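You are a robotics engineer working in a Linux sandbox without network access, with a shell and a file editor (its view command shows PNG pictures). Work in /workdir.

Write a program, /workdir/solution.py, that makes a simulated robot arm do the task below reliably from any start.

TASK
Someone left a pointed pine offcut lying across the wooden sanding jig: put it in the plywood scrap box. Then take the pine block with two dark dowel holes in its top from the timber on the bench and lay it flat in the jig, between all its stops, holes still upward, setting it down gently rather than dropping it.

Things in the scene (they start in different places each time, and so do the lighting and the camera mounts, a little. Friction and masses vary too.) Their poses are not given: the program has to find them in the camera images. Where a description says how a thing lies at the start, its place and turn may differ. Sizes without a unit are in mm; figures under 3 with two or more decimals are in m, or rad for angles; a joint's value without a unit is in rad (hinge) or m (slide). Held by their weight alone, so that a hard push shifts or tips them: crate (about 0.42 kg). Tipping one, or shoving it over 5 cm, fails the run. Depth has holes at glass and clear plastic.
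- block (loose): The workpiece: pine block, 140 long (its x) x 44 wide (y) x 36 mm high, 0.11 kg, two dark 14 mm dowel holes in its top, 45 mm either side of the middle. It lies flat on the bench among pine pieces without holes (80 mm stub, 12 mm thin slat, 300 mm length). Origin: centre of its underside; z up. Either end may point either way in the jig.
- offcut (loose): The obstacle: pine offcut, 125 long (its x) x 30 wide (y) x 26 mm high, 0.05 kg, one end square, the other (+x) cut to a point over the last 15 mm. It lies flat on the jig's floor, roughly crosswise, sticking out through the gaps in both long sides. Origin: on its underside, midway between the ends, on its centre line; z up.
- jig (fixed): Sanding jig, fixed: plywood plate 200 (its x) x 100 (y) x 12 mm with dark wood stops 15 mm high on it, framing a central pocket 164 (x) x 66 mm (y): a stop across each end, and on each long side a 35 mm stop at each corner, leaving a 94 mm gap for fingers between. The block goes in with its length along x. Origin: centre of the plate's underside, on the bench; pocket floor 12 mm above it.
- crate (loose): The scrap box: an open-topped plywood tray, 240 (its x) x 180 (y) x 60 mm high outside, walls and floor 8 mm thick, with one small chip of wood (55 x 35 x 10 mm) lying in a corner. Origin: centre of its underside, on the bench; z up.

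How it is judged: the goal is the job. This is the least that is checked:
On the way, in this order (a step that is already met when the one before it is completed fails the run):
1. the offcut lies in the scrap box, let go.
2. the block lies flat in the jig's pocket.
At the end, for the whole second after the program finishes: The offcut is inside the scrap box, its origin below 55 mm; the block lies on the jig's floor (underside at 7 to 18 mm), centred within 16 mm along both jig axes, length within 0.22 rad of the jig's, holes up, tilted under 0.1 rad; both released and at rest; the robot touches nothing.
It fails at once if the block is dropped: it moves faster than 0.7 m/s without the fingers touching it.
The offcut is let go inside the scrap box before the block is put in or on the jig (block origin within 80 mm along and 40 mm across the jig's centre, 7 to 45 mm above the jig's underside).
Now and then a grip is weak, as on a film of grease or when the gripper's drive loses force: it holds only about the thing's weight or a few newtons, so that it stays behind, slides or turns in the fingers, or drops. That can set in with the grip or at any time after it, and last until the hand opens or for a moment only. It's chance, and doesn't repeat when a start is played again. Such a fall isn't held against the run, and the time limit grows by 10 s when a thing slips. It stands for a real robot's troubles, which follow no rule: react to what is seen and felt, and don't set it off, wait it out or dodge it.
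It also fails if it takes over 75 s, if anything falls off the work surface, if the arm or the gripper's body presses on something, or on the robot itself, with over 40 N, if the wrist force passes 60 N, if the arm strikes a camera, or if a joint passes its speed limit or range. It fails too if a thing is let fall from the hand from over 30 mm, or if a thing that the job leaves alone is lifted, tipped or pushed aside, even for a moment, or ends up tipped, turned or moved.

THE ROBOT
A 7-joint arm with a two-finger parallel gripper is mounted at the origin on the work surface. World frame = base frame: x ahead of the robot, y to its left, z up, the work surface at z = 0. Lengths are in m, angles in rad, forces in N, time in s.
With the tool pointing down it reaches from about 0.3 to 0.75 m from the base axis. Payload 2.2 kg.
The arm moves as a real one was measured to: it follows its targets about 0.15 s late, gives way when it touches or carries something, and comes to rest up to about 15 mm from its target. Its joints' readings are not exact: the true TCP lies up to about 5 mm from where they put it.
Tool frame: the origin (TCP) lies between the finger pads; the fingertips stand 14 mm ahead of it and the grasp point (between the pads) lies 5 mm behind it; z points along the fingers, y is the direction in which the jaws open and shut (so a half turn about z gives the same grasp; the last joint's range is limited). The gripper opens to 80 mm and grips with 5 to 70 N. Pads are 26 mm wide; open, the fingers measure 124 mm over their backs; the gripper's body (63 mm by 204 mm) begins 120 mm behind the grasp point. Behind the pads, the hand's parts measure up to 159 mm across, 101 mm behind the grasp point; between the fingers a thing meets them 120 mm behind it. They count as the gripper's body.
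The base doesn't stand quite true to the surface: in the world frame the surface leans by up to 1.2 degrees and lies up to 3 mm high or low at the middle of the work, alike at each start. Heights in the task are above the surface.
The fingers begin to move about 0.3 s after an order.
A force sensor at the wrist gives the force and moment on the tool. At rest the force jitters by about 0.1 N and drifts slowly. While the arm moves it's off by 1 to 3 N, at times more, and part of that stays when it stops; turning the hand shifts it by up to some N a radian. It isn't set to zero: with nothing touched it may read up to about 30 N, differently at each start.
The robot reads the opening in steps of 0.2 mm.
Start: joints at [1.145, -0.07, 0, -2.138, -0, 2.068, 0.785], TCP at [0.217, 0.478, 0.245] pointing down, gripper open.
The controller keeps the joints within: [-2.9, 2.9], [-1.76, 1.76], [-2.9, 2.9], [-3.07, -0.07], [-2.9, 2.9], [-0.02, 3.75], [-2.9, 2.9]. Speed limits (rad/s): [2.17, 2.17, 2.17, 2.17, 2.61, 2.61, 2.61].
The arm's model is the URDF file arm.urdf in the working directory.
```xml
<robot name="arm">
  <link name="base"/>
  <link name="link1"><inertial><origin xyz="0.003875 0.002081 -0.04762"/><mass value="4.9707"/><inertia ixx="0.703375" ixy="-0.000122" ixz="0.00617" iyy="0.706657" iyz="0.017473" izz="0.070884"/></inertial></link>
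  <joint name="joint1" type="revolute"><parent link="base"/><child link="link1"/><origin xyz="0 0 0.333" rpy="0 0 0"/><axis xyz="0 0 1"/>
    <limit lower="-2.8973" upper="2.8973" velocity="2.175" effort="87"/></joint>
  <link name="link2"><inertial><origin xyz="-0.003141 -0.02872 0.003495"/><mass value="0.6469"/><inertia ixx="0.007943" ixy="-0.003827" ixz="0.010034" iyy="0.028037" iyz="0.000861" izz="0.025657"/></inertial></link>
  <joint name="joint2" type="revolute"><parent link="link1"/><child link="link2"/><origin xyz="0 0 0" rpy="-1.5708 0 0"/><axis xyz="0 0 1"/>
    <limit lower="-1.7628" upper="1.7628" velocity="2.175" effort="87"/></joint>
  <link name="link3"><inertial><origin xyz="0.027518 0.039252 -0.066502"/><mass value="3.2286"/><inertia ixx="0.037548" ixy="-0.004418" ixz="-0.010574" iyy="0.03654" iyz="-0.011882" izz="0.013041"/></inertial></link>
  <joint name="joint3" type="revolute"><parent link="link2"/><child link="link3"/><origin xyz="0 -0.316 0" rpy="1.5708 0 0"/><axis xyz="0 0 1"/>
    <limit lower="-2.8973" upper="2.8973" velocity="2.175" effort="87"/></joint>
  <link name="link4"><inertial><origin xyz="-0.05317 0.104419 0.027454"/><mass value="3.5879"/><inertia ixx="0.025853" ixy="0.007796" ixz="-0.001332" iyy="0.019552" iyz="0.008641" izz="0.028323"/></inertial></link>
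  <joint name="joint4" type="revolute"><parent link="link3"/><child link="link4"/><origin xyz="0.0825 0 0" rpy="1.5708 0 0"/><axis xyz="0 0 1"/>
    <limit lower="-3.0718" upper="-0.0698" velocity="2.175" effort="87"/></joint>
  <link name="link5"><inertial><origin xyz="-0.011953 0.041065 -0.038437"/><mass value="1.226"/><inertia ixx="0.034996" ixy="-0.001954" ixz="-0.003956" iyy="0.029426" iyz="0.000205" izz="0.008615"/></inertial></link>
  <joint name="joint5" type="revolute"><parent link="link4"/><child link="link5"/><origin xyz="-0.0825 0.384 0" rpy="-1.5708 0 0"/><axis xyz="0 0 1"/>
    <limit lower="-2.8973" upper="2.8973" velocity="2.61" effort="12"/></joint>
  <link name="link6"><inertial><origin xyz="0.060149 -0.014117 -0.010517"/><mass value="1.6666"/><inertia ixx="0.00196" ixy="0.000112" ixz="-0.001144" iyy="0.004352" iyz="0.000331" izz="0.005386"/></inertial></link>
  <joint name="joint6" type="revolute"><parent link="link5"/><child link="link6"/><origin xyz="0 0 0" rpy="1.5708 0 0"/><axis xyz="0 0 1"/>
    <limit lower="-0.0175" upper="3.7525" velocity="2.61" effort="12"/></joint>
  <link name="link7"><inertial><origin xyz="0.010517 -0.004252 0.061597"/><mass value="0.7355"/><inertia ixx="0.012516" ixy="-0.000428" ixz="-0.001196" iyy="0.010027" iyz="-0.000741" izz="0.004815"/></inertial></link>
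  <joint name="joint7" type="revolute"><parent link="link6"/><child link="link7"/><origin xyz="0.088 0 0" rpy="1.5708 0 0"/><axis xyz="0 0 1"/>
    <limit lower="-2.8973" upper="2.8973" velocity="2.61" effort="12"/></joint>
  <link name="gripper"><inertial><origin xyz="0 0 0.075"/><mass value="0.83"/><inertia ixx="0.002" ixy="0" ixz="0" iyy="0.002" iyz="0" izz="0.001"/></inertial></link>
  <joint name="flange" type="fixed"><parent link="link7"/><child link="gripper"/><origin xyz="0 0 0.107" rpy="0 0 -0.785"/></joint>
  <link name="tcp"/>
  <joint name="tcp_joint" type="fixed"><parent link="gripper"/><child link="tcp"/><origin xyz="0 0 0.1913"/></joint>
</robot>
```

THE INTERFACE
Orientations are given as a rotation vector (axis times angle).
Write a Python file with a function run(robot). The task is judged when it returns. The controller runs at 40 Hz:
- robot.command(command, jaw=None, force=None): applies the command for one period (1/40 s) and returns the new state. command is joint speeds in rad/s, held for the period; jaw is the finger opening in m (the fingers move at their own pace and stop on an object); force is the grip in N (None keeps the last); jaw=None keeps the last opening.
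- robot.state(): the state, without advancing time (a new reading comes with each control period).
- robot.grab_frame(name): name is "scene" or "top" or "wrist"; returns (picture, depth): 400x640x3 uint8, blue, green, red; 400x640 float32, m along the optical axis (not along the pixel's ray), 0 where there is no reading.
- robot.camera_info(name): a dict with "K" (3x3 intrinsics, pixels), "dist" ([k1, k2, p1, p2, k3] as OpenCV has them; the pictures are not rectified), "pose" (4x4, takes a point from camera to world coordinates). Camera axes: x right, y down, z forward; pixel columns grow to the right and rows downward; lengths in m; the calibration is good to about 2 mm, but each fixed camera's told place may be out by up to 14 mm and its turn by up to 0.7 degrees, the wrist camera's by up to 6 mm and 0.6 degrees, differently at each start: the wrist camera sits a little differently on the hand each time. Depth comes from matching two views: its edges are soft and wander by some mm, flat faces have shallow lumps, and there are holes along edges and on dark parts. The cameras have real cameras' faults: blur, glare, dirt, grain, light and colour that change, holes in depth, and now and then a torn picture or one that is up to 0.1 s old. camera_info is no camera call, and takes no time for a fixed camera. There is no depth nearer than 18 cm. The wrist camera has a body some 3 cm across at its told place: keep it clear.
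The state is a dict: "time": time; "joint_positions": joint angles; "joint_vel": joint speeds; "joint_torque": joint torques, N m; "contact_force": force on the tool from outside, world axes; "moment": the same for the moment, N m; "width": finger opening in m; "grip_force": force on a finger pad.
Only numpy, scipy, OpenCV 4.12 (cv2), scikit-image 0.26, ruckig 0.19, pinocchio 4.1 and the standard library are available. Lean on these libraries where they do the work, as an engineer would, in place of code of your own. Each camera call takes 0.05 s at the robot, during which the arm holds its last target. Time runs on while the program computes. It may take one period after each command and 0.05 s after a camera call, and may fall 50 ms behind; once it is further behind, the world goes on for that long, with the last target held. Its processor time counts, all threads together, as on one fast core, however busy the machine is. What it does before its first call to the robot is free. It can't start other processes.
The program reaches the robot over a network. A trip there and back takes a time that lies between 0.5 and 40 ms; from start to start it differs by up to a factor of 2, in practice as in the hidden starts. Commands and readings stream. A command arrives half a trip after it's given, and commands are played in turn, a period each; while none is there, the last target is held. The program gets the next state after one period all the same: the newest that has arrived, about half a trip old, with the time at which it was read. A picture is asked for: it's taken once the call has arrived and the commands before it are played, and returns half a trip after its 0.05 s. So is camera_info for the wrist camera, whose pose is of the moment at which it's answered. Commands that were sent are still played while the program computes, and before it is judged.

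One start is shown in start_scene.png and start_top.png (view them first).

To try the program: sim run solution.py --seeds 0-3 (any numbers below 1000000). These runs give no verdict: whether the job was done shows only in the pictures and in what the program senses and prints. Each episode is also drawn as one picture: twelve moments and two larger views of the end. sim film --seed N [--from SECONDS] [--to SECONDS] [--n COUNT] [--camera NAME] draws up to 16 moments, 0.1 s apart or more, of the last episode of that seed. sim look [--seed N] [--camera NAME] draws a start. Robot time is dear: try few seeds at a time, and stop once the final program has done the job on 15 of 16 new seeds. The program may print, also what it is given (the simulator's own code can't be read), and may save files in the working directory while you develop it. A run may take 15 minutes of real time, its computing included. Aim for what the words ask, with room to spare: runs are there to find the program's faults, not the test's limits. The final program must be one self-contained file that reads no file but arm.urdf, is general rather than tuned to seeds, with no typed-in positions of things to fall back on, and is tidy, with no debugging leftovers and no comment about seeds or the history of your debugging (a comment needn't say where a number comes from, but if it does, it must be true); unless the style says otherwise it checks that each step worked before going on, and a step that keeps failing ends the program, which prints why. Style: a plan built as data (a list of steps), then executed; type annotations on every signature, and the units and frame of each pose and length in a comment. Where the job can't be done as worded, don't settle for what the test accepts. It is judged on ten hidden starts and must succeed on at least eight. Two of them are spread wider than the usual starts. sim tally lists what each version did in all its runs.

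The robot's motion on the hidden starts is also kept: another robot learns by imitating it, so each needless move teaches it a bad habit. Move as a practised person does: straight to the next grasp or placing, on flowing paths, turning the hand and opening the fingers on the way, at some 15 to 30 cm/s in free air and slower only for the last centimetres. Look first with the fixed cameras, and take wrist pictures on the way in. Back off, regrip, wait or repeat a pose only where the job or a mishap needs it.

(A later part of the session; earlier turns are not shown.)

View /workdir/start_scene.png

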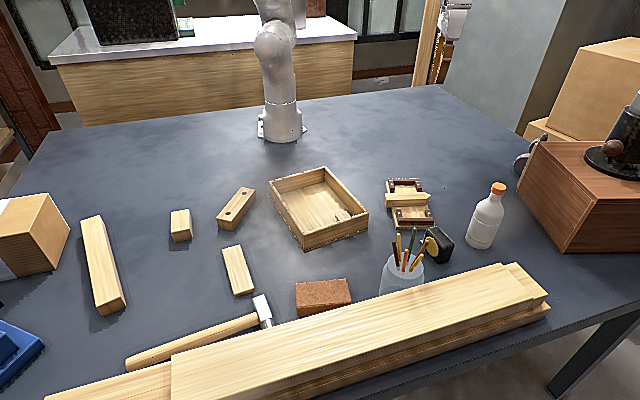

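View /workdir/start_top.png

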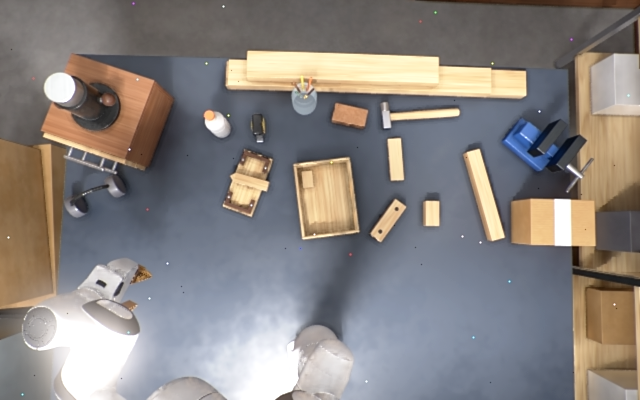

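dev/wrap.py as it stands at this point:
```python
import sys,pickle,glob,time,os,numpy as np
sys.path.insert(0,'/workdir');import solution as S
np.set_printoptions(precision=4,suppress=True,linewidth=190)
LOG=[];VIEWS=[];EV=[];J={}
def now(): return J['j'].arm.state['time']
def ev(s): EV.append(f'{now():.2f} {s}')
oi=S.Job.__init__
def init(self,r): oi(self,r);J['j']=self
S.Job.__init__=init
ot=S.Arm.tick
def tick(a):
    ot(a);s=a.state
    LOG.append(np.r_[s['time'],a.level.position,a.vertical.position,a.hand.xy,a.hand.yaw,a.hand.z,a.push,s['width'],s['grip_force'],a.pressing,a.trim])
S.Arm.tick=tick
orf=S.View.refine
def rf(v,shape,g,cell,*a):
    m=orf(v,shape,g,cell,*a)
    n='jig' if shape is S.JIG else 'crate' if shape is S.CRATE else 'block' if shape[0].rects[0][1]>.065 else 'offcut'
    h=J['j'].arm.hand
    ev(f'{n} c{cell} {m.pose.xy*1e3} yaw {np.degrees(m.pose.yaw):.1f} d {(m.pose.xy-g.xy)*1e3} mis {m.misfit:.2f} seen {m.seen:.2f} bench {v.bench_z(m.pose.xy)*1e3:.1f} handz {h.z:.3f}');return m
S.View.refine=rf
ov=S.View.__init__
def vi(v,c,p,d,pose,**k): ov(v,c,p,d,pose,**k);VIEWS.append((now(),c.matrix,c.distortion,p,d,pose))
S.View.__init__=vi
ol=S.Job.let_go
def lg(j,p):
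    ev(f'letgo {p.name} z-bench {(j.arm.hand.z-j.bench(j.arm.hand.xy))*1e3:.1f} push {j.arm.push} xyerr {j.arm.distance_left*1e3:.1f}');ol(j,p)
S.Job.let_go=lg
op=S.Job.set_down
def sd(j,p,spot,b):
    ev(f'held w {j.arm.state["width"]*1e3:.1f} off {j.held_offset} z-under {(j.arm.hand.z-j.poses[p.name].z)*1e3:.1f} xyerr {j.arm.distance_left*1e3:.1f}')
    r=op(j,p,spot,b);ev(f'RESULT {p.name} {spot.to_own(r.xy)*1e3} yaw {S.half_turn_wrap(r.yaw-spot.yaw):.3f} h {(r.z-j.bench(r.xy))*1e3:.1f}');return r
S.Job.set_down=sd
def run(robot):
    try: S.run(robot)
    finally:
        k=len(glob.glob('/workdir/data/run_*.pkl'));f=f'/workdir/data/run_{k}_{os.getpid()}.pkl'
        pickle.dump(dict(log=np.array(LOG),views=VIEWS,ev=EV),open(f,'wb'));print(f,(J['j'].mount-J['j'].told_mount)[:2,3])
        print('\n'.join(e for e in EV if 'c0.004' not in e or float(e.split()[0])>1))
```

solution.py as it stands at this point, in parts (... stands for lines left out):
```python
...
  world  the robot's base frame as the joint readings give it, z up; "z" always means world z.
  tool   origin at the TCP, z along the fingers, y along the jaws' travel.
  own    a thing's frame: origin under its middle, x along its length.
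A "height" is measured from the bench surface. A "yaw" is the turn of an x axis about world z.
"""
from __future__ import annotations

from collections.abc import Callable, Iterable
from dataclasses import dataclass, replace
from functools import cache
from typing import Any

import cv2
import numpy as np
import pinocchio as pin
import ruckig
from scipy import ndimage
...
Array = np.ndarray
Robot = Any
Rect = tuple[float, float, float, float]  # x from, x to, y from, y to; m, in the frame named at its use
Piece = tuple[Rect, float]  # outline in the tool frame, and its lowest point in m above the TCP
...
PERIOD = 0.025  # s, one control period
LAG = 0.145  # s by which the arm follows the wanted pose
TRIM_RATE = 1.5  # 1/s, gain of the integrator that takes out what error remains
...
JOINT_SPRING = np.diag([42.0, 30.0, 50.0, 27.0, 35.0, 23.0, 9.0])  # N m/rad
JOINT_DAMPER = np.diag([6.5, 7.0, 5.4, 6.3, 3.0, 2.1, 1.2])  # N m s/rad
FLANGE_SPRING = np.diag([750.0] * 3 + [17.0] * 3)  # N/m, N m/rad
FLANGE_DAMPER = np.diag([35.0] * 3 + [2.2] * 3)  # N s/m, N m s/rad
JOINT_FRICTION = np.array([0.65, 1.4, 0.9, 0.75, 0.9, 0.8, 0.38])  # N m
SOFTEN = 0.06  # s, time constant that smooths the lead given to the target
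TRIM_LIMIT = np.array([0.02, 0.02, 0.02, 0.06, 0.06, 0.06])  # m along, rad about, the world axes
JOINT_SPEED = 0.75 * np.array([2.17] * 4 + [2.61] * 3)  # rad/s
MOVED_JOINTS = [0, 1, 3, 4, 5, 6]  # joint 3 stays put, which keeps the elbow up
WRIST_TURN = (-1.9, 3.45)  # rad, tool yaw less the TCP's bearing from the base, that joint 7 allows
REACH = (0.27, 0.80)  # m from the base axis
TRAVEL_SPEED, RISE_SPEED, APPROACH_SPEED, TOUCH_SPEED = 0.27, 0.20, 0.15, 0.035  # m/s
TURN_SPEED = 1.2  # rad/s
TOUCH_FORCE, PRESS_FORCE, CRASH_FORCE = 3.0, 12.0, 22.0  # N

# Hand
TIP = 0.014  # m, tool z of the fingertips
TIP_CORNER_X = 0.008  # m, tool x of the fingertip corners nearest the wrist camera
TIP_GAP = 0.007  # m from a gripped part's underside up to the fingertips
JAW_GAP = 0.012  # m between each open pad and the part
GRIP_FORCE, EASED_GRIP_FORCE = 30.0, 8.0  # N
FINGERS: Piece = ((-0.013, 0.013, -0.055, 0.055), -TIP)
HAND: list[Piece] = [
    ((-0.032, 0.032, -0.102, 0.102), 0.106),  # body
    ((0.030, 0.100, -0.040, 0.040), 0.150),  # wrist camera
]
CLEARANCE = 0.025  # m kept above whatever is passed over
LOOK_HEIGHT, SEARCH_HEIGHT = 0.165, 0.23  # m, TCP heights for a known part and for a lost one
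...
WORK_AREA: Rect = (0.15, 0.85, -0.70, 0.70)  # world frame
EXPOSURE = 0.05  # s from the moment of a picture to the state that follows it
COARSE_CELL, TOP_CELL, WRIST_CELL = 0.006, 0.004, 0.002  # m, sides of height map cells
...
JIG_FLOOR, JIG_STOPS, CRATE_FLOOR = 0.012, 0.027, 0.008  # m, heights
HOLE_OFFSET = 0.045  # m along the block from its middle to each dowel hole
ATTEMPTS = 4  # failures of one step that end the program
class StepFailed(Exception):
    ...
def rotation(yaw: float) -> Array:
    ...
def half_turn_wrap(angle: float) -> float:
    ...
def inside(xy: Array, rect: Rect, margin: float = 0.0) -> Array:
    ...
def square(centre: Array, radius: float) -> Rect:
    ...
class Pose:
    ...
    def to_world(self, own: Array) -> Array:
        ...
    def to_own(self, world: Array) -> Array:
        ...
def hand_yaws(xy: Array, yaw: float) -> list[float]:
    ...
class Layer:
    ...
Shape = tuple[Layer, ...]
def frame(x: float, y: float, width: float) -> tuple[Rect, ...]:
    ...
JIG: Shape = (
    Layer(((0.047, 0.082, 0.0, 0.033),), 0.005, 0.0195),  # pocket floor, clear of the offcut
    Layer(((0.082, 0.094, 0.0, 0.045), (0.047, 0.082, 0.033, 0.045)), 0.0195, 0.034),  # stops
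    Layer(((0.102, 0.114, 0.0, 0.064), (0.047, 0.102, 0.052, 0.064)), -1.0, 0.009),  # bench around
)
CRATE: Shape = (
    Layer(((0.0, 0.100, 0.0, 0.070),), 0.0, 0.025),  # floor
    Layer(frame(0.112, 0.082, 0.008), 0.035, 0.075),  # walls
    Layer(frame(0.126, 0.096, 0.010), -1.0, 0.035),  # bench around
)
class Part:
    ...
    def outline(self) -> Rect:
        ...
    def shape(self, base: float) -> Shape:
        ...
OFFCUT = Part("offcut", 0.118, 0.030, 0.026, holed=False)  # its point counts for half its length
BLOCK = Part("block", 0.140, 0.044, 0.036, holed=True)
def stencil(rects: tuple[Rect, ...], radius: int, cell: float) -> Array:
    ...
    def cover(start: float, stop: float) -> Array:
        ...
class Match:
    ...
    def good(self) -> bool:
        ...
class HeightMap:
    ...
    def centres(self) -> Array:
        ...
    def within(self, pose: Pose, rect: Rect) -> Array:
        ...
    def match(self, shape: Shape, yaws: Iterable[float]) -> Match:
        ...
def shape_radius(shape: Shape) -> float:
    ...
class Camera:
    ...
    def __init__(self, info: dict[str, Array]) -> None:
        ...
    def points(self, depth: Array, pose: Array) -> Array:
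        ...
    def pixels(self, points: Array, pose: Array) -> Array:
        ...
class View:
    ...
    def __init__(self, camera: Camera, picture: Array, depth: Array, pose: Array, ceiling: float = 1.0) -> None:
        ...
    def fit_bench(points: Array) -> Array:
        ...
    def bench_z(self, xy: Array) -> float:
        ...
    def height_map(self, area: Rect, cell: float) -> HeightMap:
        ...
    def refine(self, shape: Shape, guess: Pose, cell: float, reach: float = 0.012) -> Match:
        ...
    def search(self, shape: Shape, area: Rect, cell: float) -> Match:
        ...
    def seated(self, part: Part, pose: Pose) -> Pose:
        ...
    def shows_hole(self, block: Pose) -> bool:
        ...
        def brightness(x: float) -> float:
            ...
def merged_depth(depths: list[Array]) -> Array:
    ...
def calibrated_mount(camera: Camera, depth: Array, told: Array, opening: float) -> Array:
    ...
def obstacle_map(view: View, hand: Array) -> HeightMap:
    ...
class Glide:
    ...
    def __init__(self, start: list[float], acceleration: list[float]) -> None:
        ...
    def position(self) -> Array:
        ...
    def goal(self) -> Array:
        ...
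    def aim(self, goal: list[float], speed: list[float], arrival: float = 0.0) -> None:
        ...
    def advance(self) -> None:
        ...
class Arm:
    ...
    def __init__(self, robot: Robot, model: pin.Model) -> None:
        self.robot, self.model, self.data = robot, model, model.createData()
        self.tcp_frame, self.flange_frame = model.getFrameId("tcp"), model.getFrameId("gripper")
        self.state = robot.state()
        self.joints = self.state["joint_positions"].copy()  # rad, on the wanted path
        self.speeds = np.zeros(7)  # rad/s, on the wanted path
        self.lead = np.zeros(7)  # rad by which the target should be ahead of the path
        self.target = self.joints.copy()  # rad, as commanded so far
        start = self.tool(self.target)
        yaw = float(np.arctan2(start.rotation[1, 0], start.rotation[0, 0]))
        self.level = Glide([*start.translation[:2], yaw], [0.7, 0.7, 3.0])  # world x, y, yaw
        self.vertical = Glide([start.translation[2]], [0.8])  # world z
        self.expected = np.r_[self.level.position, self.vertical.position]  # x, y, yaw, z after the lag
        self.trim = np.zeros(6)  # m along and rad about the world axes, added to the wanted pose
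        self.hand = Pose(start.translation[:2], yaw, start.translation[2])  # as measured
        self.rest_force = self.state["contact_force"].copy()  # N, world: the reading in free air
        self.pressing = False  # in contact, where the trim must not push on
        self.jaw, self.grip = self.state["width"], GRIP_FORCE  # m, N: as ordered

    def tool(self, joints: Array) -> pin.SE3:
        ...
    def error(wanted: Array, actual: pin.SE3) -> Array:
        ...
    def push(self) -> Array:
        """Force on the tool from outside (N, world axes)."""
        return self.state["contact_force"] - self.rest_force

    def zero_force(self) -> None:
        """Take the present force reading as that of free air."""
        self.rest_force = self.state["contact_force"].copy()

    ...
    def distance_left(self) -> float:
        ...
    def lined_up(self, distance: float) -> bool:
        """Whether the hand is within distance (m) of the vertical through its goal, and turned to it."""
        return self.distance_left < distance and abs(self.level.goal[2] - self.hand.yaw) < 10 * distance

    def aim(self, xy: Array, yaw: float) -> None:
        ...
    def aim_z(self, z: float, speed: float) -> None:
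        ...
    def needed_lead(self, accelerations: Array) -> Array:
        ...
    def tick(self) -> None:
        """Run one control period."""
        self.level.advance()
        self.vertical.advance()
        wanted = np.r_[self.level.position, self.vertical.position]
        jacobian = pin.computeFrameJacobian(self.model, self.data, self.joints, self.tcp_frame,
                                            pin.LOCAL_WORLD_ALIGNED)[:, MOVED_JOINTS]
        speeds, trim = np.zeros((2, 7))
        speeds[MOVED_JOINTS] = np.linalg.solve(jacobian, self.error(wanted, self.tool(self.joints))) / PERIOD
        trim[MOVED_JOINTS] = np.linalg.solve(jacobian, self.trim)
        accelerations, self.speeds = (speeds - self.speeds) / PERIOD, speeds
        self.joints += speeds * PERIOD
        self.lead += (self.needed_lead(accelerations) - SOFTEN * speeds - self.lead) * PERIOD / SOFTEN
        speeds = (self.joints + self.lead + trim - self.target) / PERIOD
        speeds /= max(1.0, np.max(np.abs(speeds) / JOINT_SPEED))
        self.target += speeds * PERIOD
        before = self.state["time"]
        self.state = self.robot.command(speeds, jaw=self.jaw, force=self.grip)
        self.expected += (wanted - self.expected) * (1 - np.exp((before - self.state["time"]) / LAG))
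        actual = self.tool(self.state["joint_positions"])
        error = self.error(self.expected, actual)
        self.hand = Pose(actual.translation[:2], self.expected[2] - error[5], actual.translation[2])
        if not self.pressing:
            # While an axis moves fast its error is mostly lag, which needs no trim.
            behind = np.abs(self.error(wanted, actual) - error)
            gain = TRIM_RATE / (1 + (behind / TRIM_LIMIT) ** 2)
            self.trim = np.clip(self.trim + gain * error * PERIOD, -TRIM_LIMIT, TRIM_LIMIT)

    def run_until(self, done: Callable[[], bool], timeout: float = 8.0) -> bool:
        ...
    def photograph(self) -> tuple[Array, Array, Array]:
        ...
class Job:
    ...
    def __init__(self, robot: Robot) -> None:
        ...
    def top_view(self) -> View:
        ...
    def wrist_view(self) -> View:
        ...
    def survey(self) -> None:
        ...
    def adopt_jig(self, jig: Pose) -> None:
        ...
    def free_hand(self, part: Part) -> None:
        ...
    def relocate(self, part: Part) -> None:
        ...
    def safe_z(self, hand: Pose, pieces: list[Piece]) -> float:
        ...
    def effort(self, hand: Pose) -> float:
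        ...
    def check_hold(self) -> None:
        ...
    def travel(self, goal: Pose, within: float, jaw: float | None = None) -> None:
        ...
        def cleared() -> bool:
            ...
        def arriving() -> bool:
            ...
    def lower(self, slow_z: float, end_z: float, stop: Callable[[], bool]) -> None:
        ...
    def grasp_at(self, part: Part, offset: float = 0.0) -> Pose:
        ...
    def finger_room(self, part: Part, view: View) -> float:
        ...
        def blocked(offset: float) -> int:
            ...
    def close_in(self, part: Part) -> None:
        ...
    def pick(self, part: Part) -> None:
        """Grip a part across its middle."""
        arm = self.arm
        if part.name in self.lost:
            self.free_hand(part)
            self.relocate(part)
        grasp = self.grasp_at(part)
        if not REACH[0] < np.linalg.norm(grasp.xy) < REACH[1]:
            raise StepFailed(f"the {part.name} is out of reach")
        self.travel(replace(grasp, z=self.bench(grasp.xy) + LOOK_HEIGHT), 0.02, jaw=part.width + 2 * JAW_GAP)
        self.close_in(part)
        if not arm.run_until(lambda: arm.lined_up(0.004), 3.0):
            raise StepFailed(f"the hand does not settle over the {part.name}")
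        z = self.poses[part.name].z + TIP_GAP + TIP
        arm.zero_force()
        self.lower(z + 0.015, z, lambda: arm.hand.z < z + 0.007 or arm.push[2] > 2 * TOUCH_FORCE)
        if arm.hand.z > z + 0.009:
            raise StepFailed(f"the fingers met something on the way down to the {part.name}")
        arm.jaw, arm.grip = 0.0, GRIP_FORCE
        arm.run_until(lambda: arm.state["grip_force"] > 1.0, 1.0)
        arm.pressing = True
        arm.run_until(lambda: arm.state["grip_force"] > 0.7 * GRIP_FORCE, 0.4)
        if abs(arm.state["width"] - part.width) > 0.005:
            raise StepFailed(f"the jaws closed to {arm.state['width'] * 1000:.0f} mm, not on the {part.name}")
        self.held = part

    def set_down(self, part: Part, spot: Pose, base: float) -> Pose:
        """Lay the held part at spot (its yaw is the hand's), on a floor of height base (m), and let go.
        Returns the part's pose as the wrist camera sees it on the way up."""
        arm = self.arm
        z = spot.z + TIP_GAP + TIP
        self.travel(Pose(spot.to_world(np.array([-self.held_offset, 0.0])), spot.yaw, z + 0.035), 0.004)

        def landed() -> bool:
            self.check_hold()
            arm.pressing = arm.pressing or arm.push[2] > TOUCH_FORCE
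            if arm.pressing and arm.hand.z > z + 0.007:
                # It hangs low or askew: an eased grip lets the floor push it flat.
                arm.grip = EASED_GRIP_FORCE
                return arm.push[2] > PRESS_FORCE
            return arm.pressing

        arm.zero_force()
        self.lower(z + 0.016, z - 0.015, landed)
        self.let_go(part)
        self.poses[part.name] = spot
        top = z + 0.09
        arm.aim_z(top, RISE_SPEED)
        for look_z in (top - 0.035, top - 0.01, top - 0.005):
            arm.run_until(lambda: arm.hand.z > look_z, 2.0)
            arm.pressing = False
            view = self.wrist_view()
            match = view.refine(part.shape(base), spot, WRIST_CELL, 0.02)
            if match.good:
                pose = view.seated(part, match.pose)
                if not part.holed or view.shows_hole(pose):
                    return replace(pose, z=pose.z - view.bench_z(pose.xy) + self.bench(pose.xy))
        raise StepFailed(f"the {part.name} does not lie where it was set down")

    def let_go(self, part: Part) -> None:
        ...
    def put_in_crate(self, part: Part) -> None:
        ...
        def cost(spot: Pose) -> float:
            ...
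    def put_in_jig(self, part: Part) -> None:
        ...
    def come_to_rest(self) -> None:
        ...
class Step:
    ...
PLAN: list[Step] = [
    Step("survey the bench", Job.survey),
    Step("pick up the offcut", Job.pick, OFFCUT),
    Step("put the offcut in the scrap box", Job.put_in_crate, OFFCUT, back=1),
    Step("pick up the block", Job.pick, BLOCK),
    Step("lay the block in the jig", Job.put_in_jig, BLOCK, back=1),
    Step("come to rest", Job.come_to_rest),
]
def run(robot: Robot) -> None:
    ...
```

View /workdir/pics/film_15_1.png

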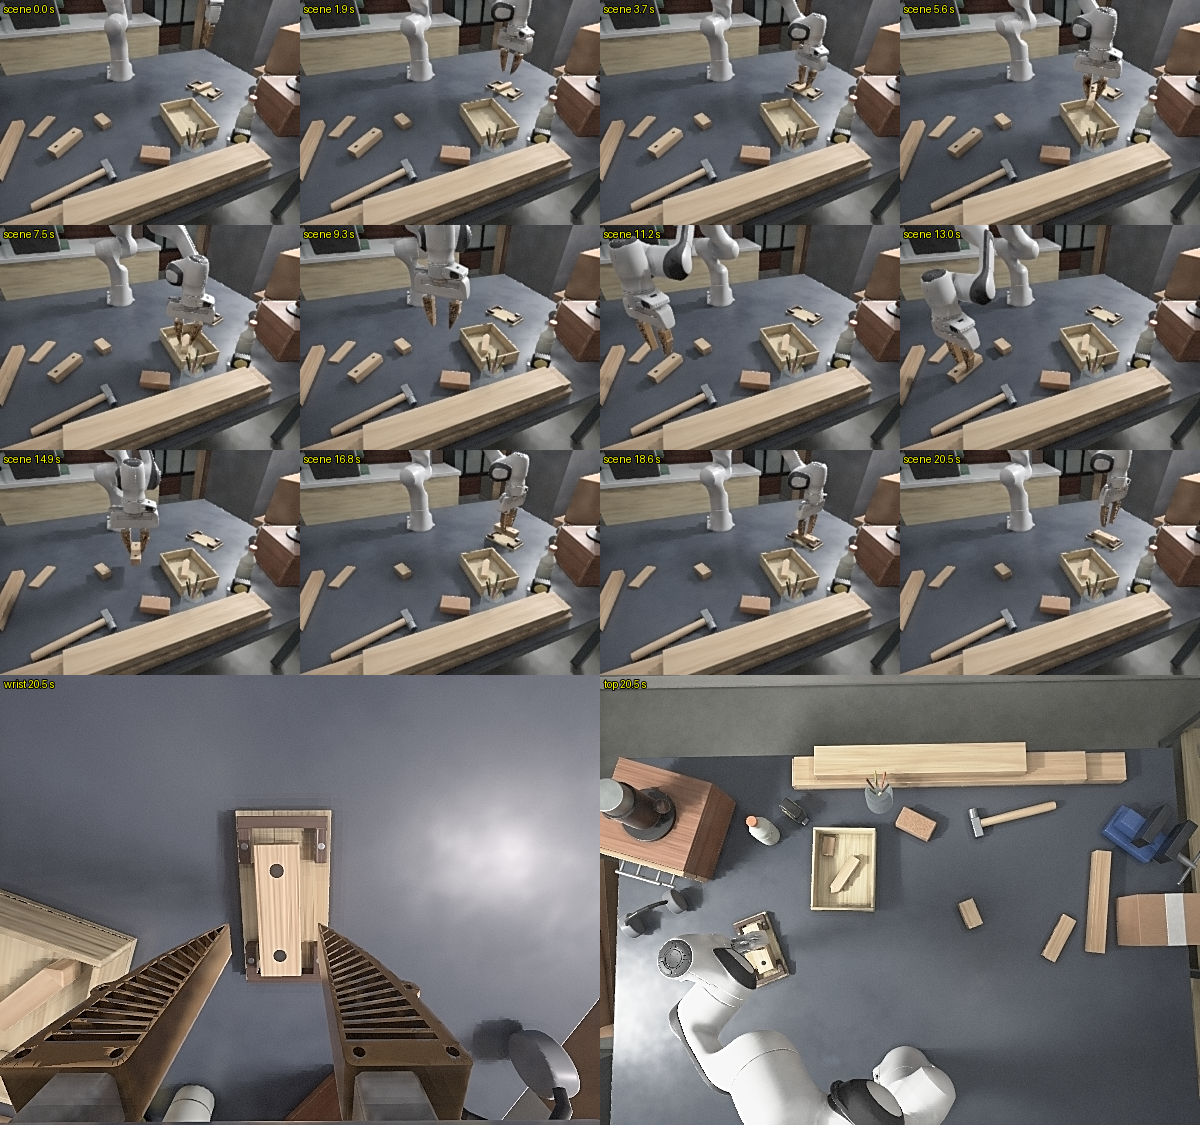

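```bash
cd /workdir; python3 - <<'E'
s=open('solution.py').read()
def rep(a,b):
    global s
    assert s.count(a)==1,a
    s=s.replace(a,b)
rep("from collections.abc","from collections import deque\nfrom collections.abc")
rep('''        self.rest_force = self.state["contact_force"].copy()  # N, world: the reading in free air
''','''        self.forces = deque([self.state["contact_force"]], maxlen=3)  # N, world axes: the latest readings
        self.rest_force = self.state["contact_force"]  # N, world axes: the reading in free air
''')
rep('''        return self.state["contact_force"] - self.rest_force''','''        return np.median(self.forces, axis=0) - self.rest_force''')
rep('''        self.rest_force = self.state["contact_force"].copy()
''','''        self.rest_force = np.median(self.forces, axis=0)
''')
rep('''        self.expected += ''','''        self.forces.append(self.state["contact_force"])
        self.expected += ''')
rep("< 10 * distance","< 0.03 + 4 * distance")
rep("LOOK_HEIGHT), 0.02,","LOOK_HEIGHT), 0.04,")
rep("z + 0.035), 0.004)","z + 0.035), 0.025)")
rep("arm.lined_up(0.004), 3.0","arm.lined_up(0.006), 3.0")
rep('''        top = z + 0.09
        arm.aim_z(top, RISE_SPEED)
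        for look_z in (top - 0.035, top - 0.01, top - 0.005):
''','''        arm.aim_z(z + 0.13, RISE_SPEED)
        for look_z in (z + 0.055, z + 0.09, z + 0.12):
''')
rep("0.15, 0.035  #","0.15, 0.03  #")
open('solution.py','w').write(s)
s=open('dev/wrap.py').read()
s=s.replace("r=op(j,p,spot,b);","r=op(j,p,spot,b);J['r']=r;")
s=s.replace("VIEWS.append((now()","J['v']=v;VIEWS.append((now()")
s=s.replace("    finally:\n","""    finally:
        try:
            j=J['j'];m=orf(J['v'],S.JIG[1:],j.poses['jig'],.002);h=S.Pose(m.pose.xy,j.arm.hand.yaw)
            ev(f"FINAL block in jig (tool axes) {h.to_own(J['r'].xy)*1e3} jig shift {h.to_own(j.poses['jig'].xy)*-1e3} mis {m.misfit:.2f} yaw {j.arm.hand.yaw:.2f}")
        except Exception as e: print(e)
""")
open('dev/wrap.py','w').write(s)
E
sim run dev/wrap.py --seeds 2-7
```

```text
seed 2: ran (18.95 s, 0.12 s of it while the program computed)
  peaks (forces smoothed over 0.04 s; joint_speed as a share of its limit): {'wrist_N': 7.79, 'joint_speed': 0.65}
  printed:
    Done: the offcut is in the scrap box and the block lies in the jig.
    /workdir/data/run_3_9018.pkl [ 0.0035 -0.0015]
    2.74 offcut c0.002 [474.1223 116.7118] yaw 68.7 d [-12.2815  -3.64  ] mis 0.06 seen 0.65 bench -0.8 handz 0.147
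    2.83 jig c0.002 [470.7111 113.6374] yaw 162.3 d [-13.2209  -7.2572] mis 0.04 seen 0.73 bench -0.8 handz 0.133
    3.01 offcut c0.002 [473.9117 116.7107] yaw 68.9 d [-0.2106 -0.0012] mis 0.06 seen 0.62 bench 0.3 handz 0.114
    3.09 jig c0.002 [470.7848 113.6299] yaw 162.0 d [ 0.0738 -0.0075] mis 0.03 seen 0.64 bench 0.3 handz 0.105
    4.74 held w 27.9 off 0.0 z-under 21.8 xyerr 1.0
    7.67 letgo offcut z-bench 32.5 push [-1.6285 -2.6579  8.1358] xyerr 0.8
    8.77 offcut c0.002 [511.8101 340.9881] yaw 21.1 d [-0.2249  1.8268] mis 0.05 seen 0.63 bench 4.5 handz 0.090
    8.77 RESULT offcut [0.5659 1.7515] yaw -0.066 h 9.2
    11.16 block c0.002 [442.0831 -80.8867] yaw 36.2 d [1.4717 2.0121] mis 0.03 seen 0.60 bench -1.7 handz 0.143
    11.44 block c0.002 [442.5624 -80.5057] yaw 36.2 d [0.4793 0.381 ] mis 0.05 seen 0.59 bench -2.6 handz 0.108
    13.06 held w 42.4 off 0.0 z-under 22.2 xyerr 1.0
    15.98 letgo block z-bench 36.3 push [-2.2055 -1.1773  6.4867] xyerr 0.8
    17.06 block c0.002 [471.6826 114.0522] yaw -19.0 d [0.8978 0.4223] mis 0.04 seen 0.55 bench 0.3 handz 0.091
    17.06 RESULT block [0.723  0.6795] yaw -0.016 h 13.1
    17.64 FINAL block in jig (tool axes) [ 3.4253 -2.81  ] jig shift [-2.7036  3.4908] mis 0.02 yaw -0.32
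seed 3: ran (19.03 s, 0.12 s of it while the program computed)
  peaks (forces smoothed over 0.04 s; joint_speed as a share of its limit): {'wrist_N': 8.27, 'joint_speed': 0.48}
  printed:
    Done: the offcut is in the scrap box and the block lies in the jig.
    /workdir/data/run_4_9019.pkl [-0.0008 -0.    ]
    1.92 offcut c0.002 [396.8794 332.222 ] yaw 91.8 d [-0.2489 13.3197] mis 0.03 seen 0.68 bench 7.5 handz 0.153
    1.99 jig c0.002 [403.5075 330.7879] yaw 4.2 d [1.1559 5.1527] mis 0.04 seen 0.87 bench 7.4 handz 0.142
    2.19 offcut c0.002 [396.9699 332.0319] yaw 90.7 d [ 0.0904 -0.1902] mis 0.04 seen 0.64 bench 7.4 handz 0.119
    2.27 jig c0.002 [403.5671 330.9191] yaw 5.2 d [0.0596 0.1312] mis 0.04 seen 0.81 bench 7.3 handz 0.110
    3.79 held w 27.7 off 0.0 z-under 22.4 xyerr 0.5
    6.89 letgo offcut z-bench 30.2 push [-3.1505  0.7763  6.191 ] xyerr 1.1
    7.99 offcut c0.002 [508.6425  78.5375] yaw 135.9 d [-1.8848 -0.2714] mis 0.04 seen 0.59 bench 4.0 handz 0.091
    7.99 RESULT offcut [1.2222 1.4602] yaw -0.040 h 9.0
    9.95 block c0.002 [ 515.017  -239.0417] yaw 102.2 d [-1.6928 -0.3858] mis 0.03 seen 0.58 bench 1.1 handz 0.146
    10.22 block c0.002 [ 515.0902 -239.4724] yaw 101.3 d [ 0.0732 -0.4307] mis 0.03 seen 0.56 bench 0.1 handz 0.112
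    11.86 held w 42.4 off 0.0 z-under 22.6 xyerr 1.3
    16.08 letgo block z-bench 38.7 push [-1.2987 -2.7704  5.0372] xyerr 2.0
    17.13 block c0.002 [405.136  328.2927] yaw 183.8 d [ 1.5689 -2.6265] mis 0.04 seen 0.58 bench 7.4 handz 0.096
    17.13 RESULT block [-1.3247  2.7577] yaw -0.023 h 12.9
    17.73 FINAL block in jig (tool axes) [1.2099 5.0927] jig shift [-2.5541 -2.3444] mis 0.02 yaw 3.23
seed 4: ran (22.23 s, 0.1 s of it while the program computed)
  peaks (forces smoothed over 0.04 s; joint_speed as a share of its limit): {'wrist_N': 6.72, 'joint_speed': 0.38}
  printed:
    Done: the offcut is in the scrap box and the block lies in the jig.
    /workdir/data/run_5_9020.pkl [-0.0033 -0.0004]
    3.04 offcut c0.002 [648.8942 134.7893] yaw 68.1 d [ 5.5764 -5.4435] mis 0.04 seen 0.59 bench -3.1 handz 0.142
    3.12 jig c0.002 [645.9327 125.3631] yaw 162.5 d [ 7.4055 -8.1536] mis 0.05 seen 0.77 bench -3.1 handz 0.131
    3.34 offcut c0.002 [648.6177 136.1448] yaw 66.4 d [-0.2765  1.3554] mis 0.05 seen 0.59 bench -4.1 handz 0.106
    3.42 jig c0.002 [646.3197 124.9843] yaw 162.5 d [ 0.3869 -0.3788] mis 0.04 seen 0.67 bench -4.1 handz 0.095
    4.88 held w 28.2 off 0.0 z-under 22.6 xyerr 1.4
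    8.15 letgo offcut z-bench 32.4 push [-1.2696 -2.8285  7.6548] xyerr 1.9
    9.25 offcut c0.002 [465.2272 416.0084] yaw 25.5 d [1.2841 0.4456] mis 0.04 seen 0.55 bench 0.9 handz 0.088
    9.25 RESULT offcut [ 1.3498 -0.1596] yaw -0.006 h 9.1
    13.15 block c0.002 [ 445.9437 -418.2675] yaw 178.2 d [-2.2772  6.2047] mis 0.03 seen 0.58 bench -7.3 handz 0.139
    13.43 block c0.002 [ 446.0419 -418.0581] yaw 177.4 d [0.0981 0.2094] mis 0.03 seen 0.56 bench -7.4 handz 0.105
    15.05 held w 42.6 off 0.0 z-under 22.8 xyerr 1.6
    19.27 letgo block z-bench 36.4 push [-1.2892 -0.5068  3.4123] xyerr 2.0
    20.32 block c0.002 [647.4461 123.2039] yaw -18.6 d [ 1.1264 -1.7804] mis 0.04 seen 0.53 bench -3.3 handz 0.085
    20.32 RESULT block [ 1.6093 -1.3597] yaw -0.019 h 12.9
    20.93 FINAL block in jig (tool axes) [ 5.6411 -6.4903] jig shift [-4.0354  5.1264] mis 0.01 yaw -0.30
seed 5: ran (18.77 s, 0.08 s of it while the program computed)
  peaks (forces smoothed over 0.04 s; joint_speed as a share of its limit): {'wrist_N': 8.64, 'joint_speed': 0.56}
  printed:
    Done: the offcut is in the scrap box and the block lies in the jig.
    /workdir/data/run_2_9023.pkl [-0.0063 -0.0022]
    2.10 offcut c0.002 [434.5075 271.9965] yaw 77.1 d [0.0551 0.8861] mis 0.03 seen 0.61 bench 0.5 handz 0.149
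    2.18 jig c0.002 [426.3461 267.6703] yaw 171.3 d [-2.1812 -7.3205] mis 0.05 seen 0.74 bench 0.5 handz 0.137
    2.41 offcut c0.002 [433.8168 273.3372] yaw 75.5 d [-0.6907  1.3407] mis 0.04 seen 0.61 bench 1.5 handz 0.112
    2.48 jig c0.002 [426.3975 267.3483] yaw 171.2 d [ 0.0514 -0.322 ] mis 0.03 seen 0.66 bench 1.5 handz 0.102
    3.93 held w 28.0 off 0.0 z-under 22.6 xyerr 0.5
    7.03 letgo offcut z-bench 30.1 push [-2.4502  0.7343  5.7065] xyerr 1.6
    8.08 offcut c0.002 [491.1947  -7.9457] yaw 133.4 d [-1.7967  0.6521] mis 0.04 seen 0.59 bench -1.9 handz 0.085
    8.08 RESULT offcut [1.7225 0.8285] yaw -0.016 h 9.1
    9.88 block c0.002 [ 457.543  -281.9603] yaw 152.4 d [1.6125 3.1488] mis 0.03 seen 0.57 bench -4.0 handz 0.140
    10.17 block c0.002 [ 457.7508 -282.0882] yaw 152.1 d [ 0.2078 -0.1279] mis 0.03 seen 0.56 bench -4.1 handz 0.106
    11.77 held w 42.6 off 0.0 z-under 22.6 xyerr 1.3
    15.84 letgo block z-bench 36.2 push [-2.5968 -3.5885  9.7077] xyerr 1.3
    16.89 block c0.002 [428.5955 264.0648] yaw 171.2 d [ 2.198  -3.2834] mis 0.04 seen 0.57 bench 3.1 handz 0.093
    16.89 RESULT block [-2.6768  2.9064] yaw 0.001 h 13.0
    17.48 FINAL block in jig (tool axes) [1.0789 6.4645] jig shift [-3.7625 -3.5645] mis 0.02 yaw 2.98
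seed 6: ran (19.3 s, 0.07 s of it while the program computed)
  peaks (forces smoothed over 0.04 s; joint_speed as a share of its limit): {'wrist_N': 7.61, 'joint_speed': 0.4}
  printed:
    Done: the offcut is in the scrap box and the block lies in the jig.
    /workdir/data/run_6_10941.pkl [ 0.0006 -0.0014]
    2.68 offcut c0.002 [434.5345  87.1542] yaw 68.3 d [5.3256 9.3207] mis 0.04 seen 0.69 bench 6.1 handz 0.153
    2.76 jig c0.002 [439.9907  89.5922] yaw -3.9 d [4.4687 2.7966] mis 0.04 seen 0.87 bench 6.1 handz 0.142
    2.96 offcut c0.002 [434.0805  86.6826] yaw 66.3 d [-0.454  -0.4716] mis 0.04 seen 0.64 bench 6.1 handz 0.119
    3.04 jig c0.002 [440.4147  89.7709] yaw -3.9 d [0.424  0.1788] mis 0.04 seen 0.80 bench 6.0 handz 0.108
    4.52 held w 27.7 off 0.0 z-under 22.5 xyerr 0.9
    7.22 letgo offcut z-bench 34.0 push [-1.9023 -1.7432  5.8703] xyerr 1.4
    8.29 offcut c0.002 [562.3251 257.5842] yaw 27.9 d [-1.878   1.5638] mis 0.05 seen 0.63 bench 7.6 handz 0.090
    8.29 RESULT offcut [-0.7835  2.3148] yaw -0.064 h 9.2
    11.02 block c0.002 [ 567.7165 -270.1314] yaw 94.4 d [-5.2852 -1.3972] mis 0.04 seen 0.60 bench 2.4 handz 0.144
    11.29 block c0.002 [ 568.3231 -269.9854] yaw 93.9 d [0.6066 0.146 ] mis 0.04 seen 0.57 bench 2.3 handz 0.110
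    12.88 held w 42.4 off 0.0 z-under 22.6 xyerr 1.3
    16.38 letgo block z-bench 36.6 push [-3.1077 -2.8184  8.4475] xyerr 2.4
    17.43 block c0.002 [442.3533  87.1999] yaw 175.7 d [ 1.9386 -2.571 ] mis 0.04 seen 0.57 bench 6.1 handz 0.096
    17.43 RESULT block [-2.1099  2.4323] yaw -0.007 h 13.1
    18.00 FINAL block in jig (tool axes) [-0.2345  4.4226] jig shift [-1.8793 -1.9936] mis 0.03 yaw 3.07
seed 7: stopped at 17.09 s: the force at the wrist passed 60 N (17.09 s, 0.17 s of it while the program computed)
  peaks (forces smoothed over 0.04 s; joint_speed as a share of its limit): {'wrist_N': 62.17, 'joint_speed': 0.65}
  printed:
    13.0 s: could not lay the block in the jig: the block slipped from the fingers
    14.9 s: could not pick up the block: the block is out of reach
    17.0 s: could not pick up the block: the hand ran into something
    /workdir/data/run_7_10971.pkl [0.0003 0.0014]
    2.04 offcut c0.002 [415.714  279.5013] yaw 69.6 d [3.4166 7.3238] mis 0.04 seen 0.67 bench 4.1 handz 0.152
    2.12 jig c0.002 [415.9311 278.2939] yaw 168.6 d [ 2.697  -2.0921] mis 0.03 seen 0.84 bench 4.1 handz 0.141
    2.34 offcut c0.002 [414.9492 279.6448] yaw 67.8 d [-0.7647  0.1435] mis 0.04 seen 0.61 bench 4.2 handz 0.115
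    2.42 jig c0.002 [416.2669 278.5037] yaw 169.0 d [0.3359 0.2098] mis 0.04 seen 0.76 bench 4.2 handz 0.104
    3.90 held w 27.9 off 0.0 z-under 22.6 xyerr 0.7
    6.88 letgo offcut z-bench 32.3 push [-1.5428  0.9923  8.5752] xyerr 1.5
    7.92 offcut c0.002 [572.7452  39.3344] yaw 38.6 d [-1.4601  2.5705] mis 0.04 seen 0.58 bench 1.0 handz 0.087
    7.92 RESULT offcut [0.6118 2.8923] yaw -0.051 h 9.2
    10.55 block c0.002 [ 486.3043 -452.1619] yaw 68.4 d [-6.7888  1.9888] mis 0.03 seen 0.59 bench -4.2 handz 0.146
    10.83 block c0.002 [ 487.9948 -452.0301] yaw 69.4 d [1.6906 0.1318] mis 0.03 seen 0.53 bench -3.0 handz 0.112
    12.46 held w 42.4 off 0.0 z-under 22.7 xyerr 1.7
    12.96 letgo block z-bench 51.9 push [-0.7952  0.5218 -0.6247] xyerr 0.0
    14.93 block c0.002 [ 582.1879 -578.8338] yaw 0.2 d [ 3.0767 -1.1614] mis 0.06 seen 0.41 bench -3.5 handz 0.214
    14.93 block c0.002 [ 503.4486 -551.1419] yaw 167.5 d [-1.1578  5.1748] mis 0.10 seen 0.40 bench -2.5 handz 0.214
    14.93 block c0.002 [ 503.5197 -551.1981] yaw 167.4 d [-1.2041  5.0933] mis 0.10 seen 0.39 bench -2.5 handz 0.214
    14.93 block c0.002 [ 503.5197 -551.1981] yaw 167.4 d [-1.2041  5.0933] mis 0.10 seen 0.39 bench -2.5 handz 0.214
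    14.93 letgo block z-bench 216.7 push [0.1181 0.1487 1.8208] xyerr 0.1
    17.00 letgo block z-bench 23.1 push [ 7.73   -8.7209 19.6597] xyerr 0.0
    17.07 FINAL block in jig (tool axes) [-180.0132 -222.0954] jig shift [ 0.3317 -0.1701] mis 0.00 yaw 1.26
seed 2 drawn, picture: /workdir/pics/film_21_2.png
seed 3 drawn, picture: /workdir/pics/film_21_3.png
seed 4 drawn, picture: /workdir/pics/film_21_4.png
seed 5 drawn, picture: /workdir/pics/film_21_5.png
seed 6 drawn, picture: /workdir/pics/film_21_6.png
seed 7 drawn, picture: /workdir/pics/film_21_7.png
6 run
```

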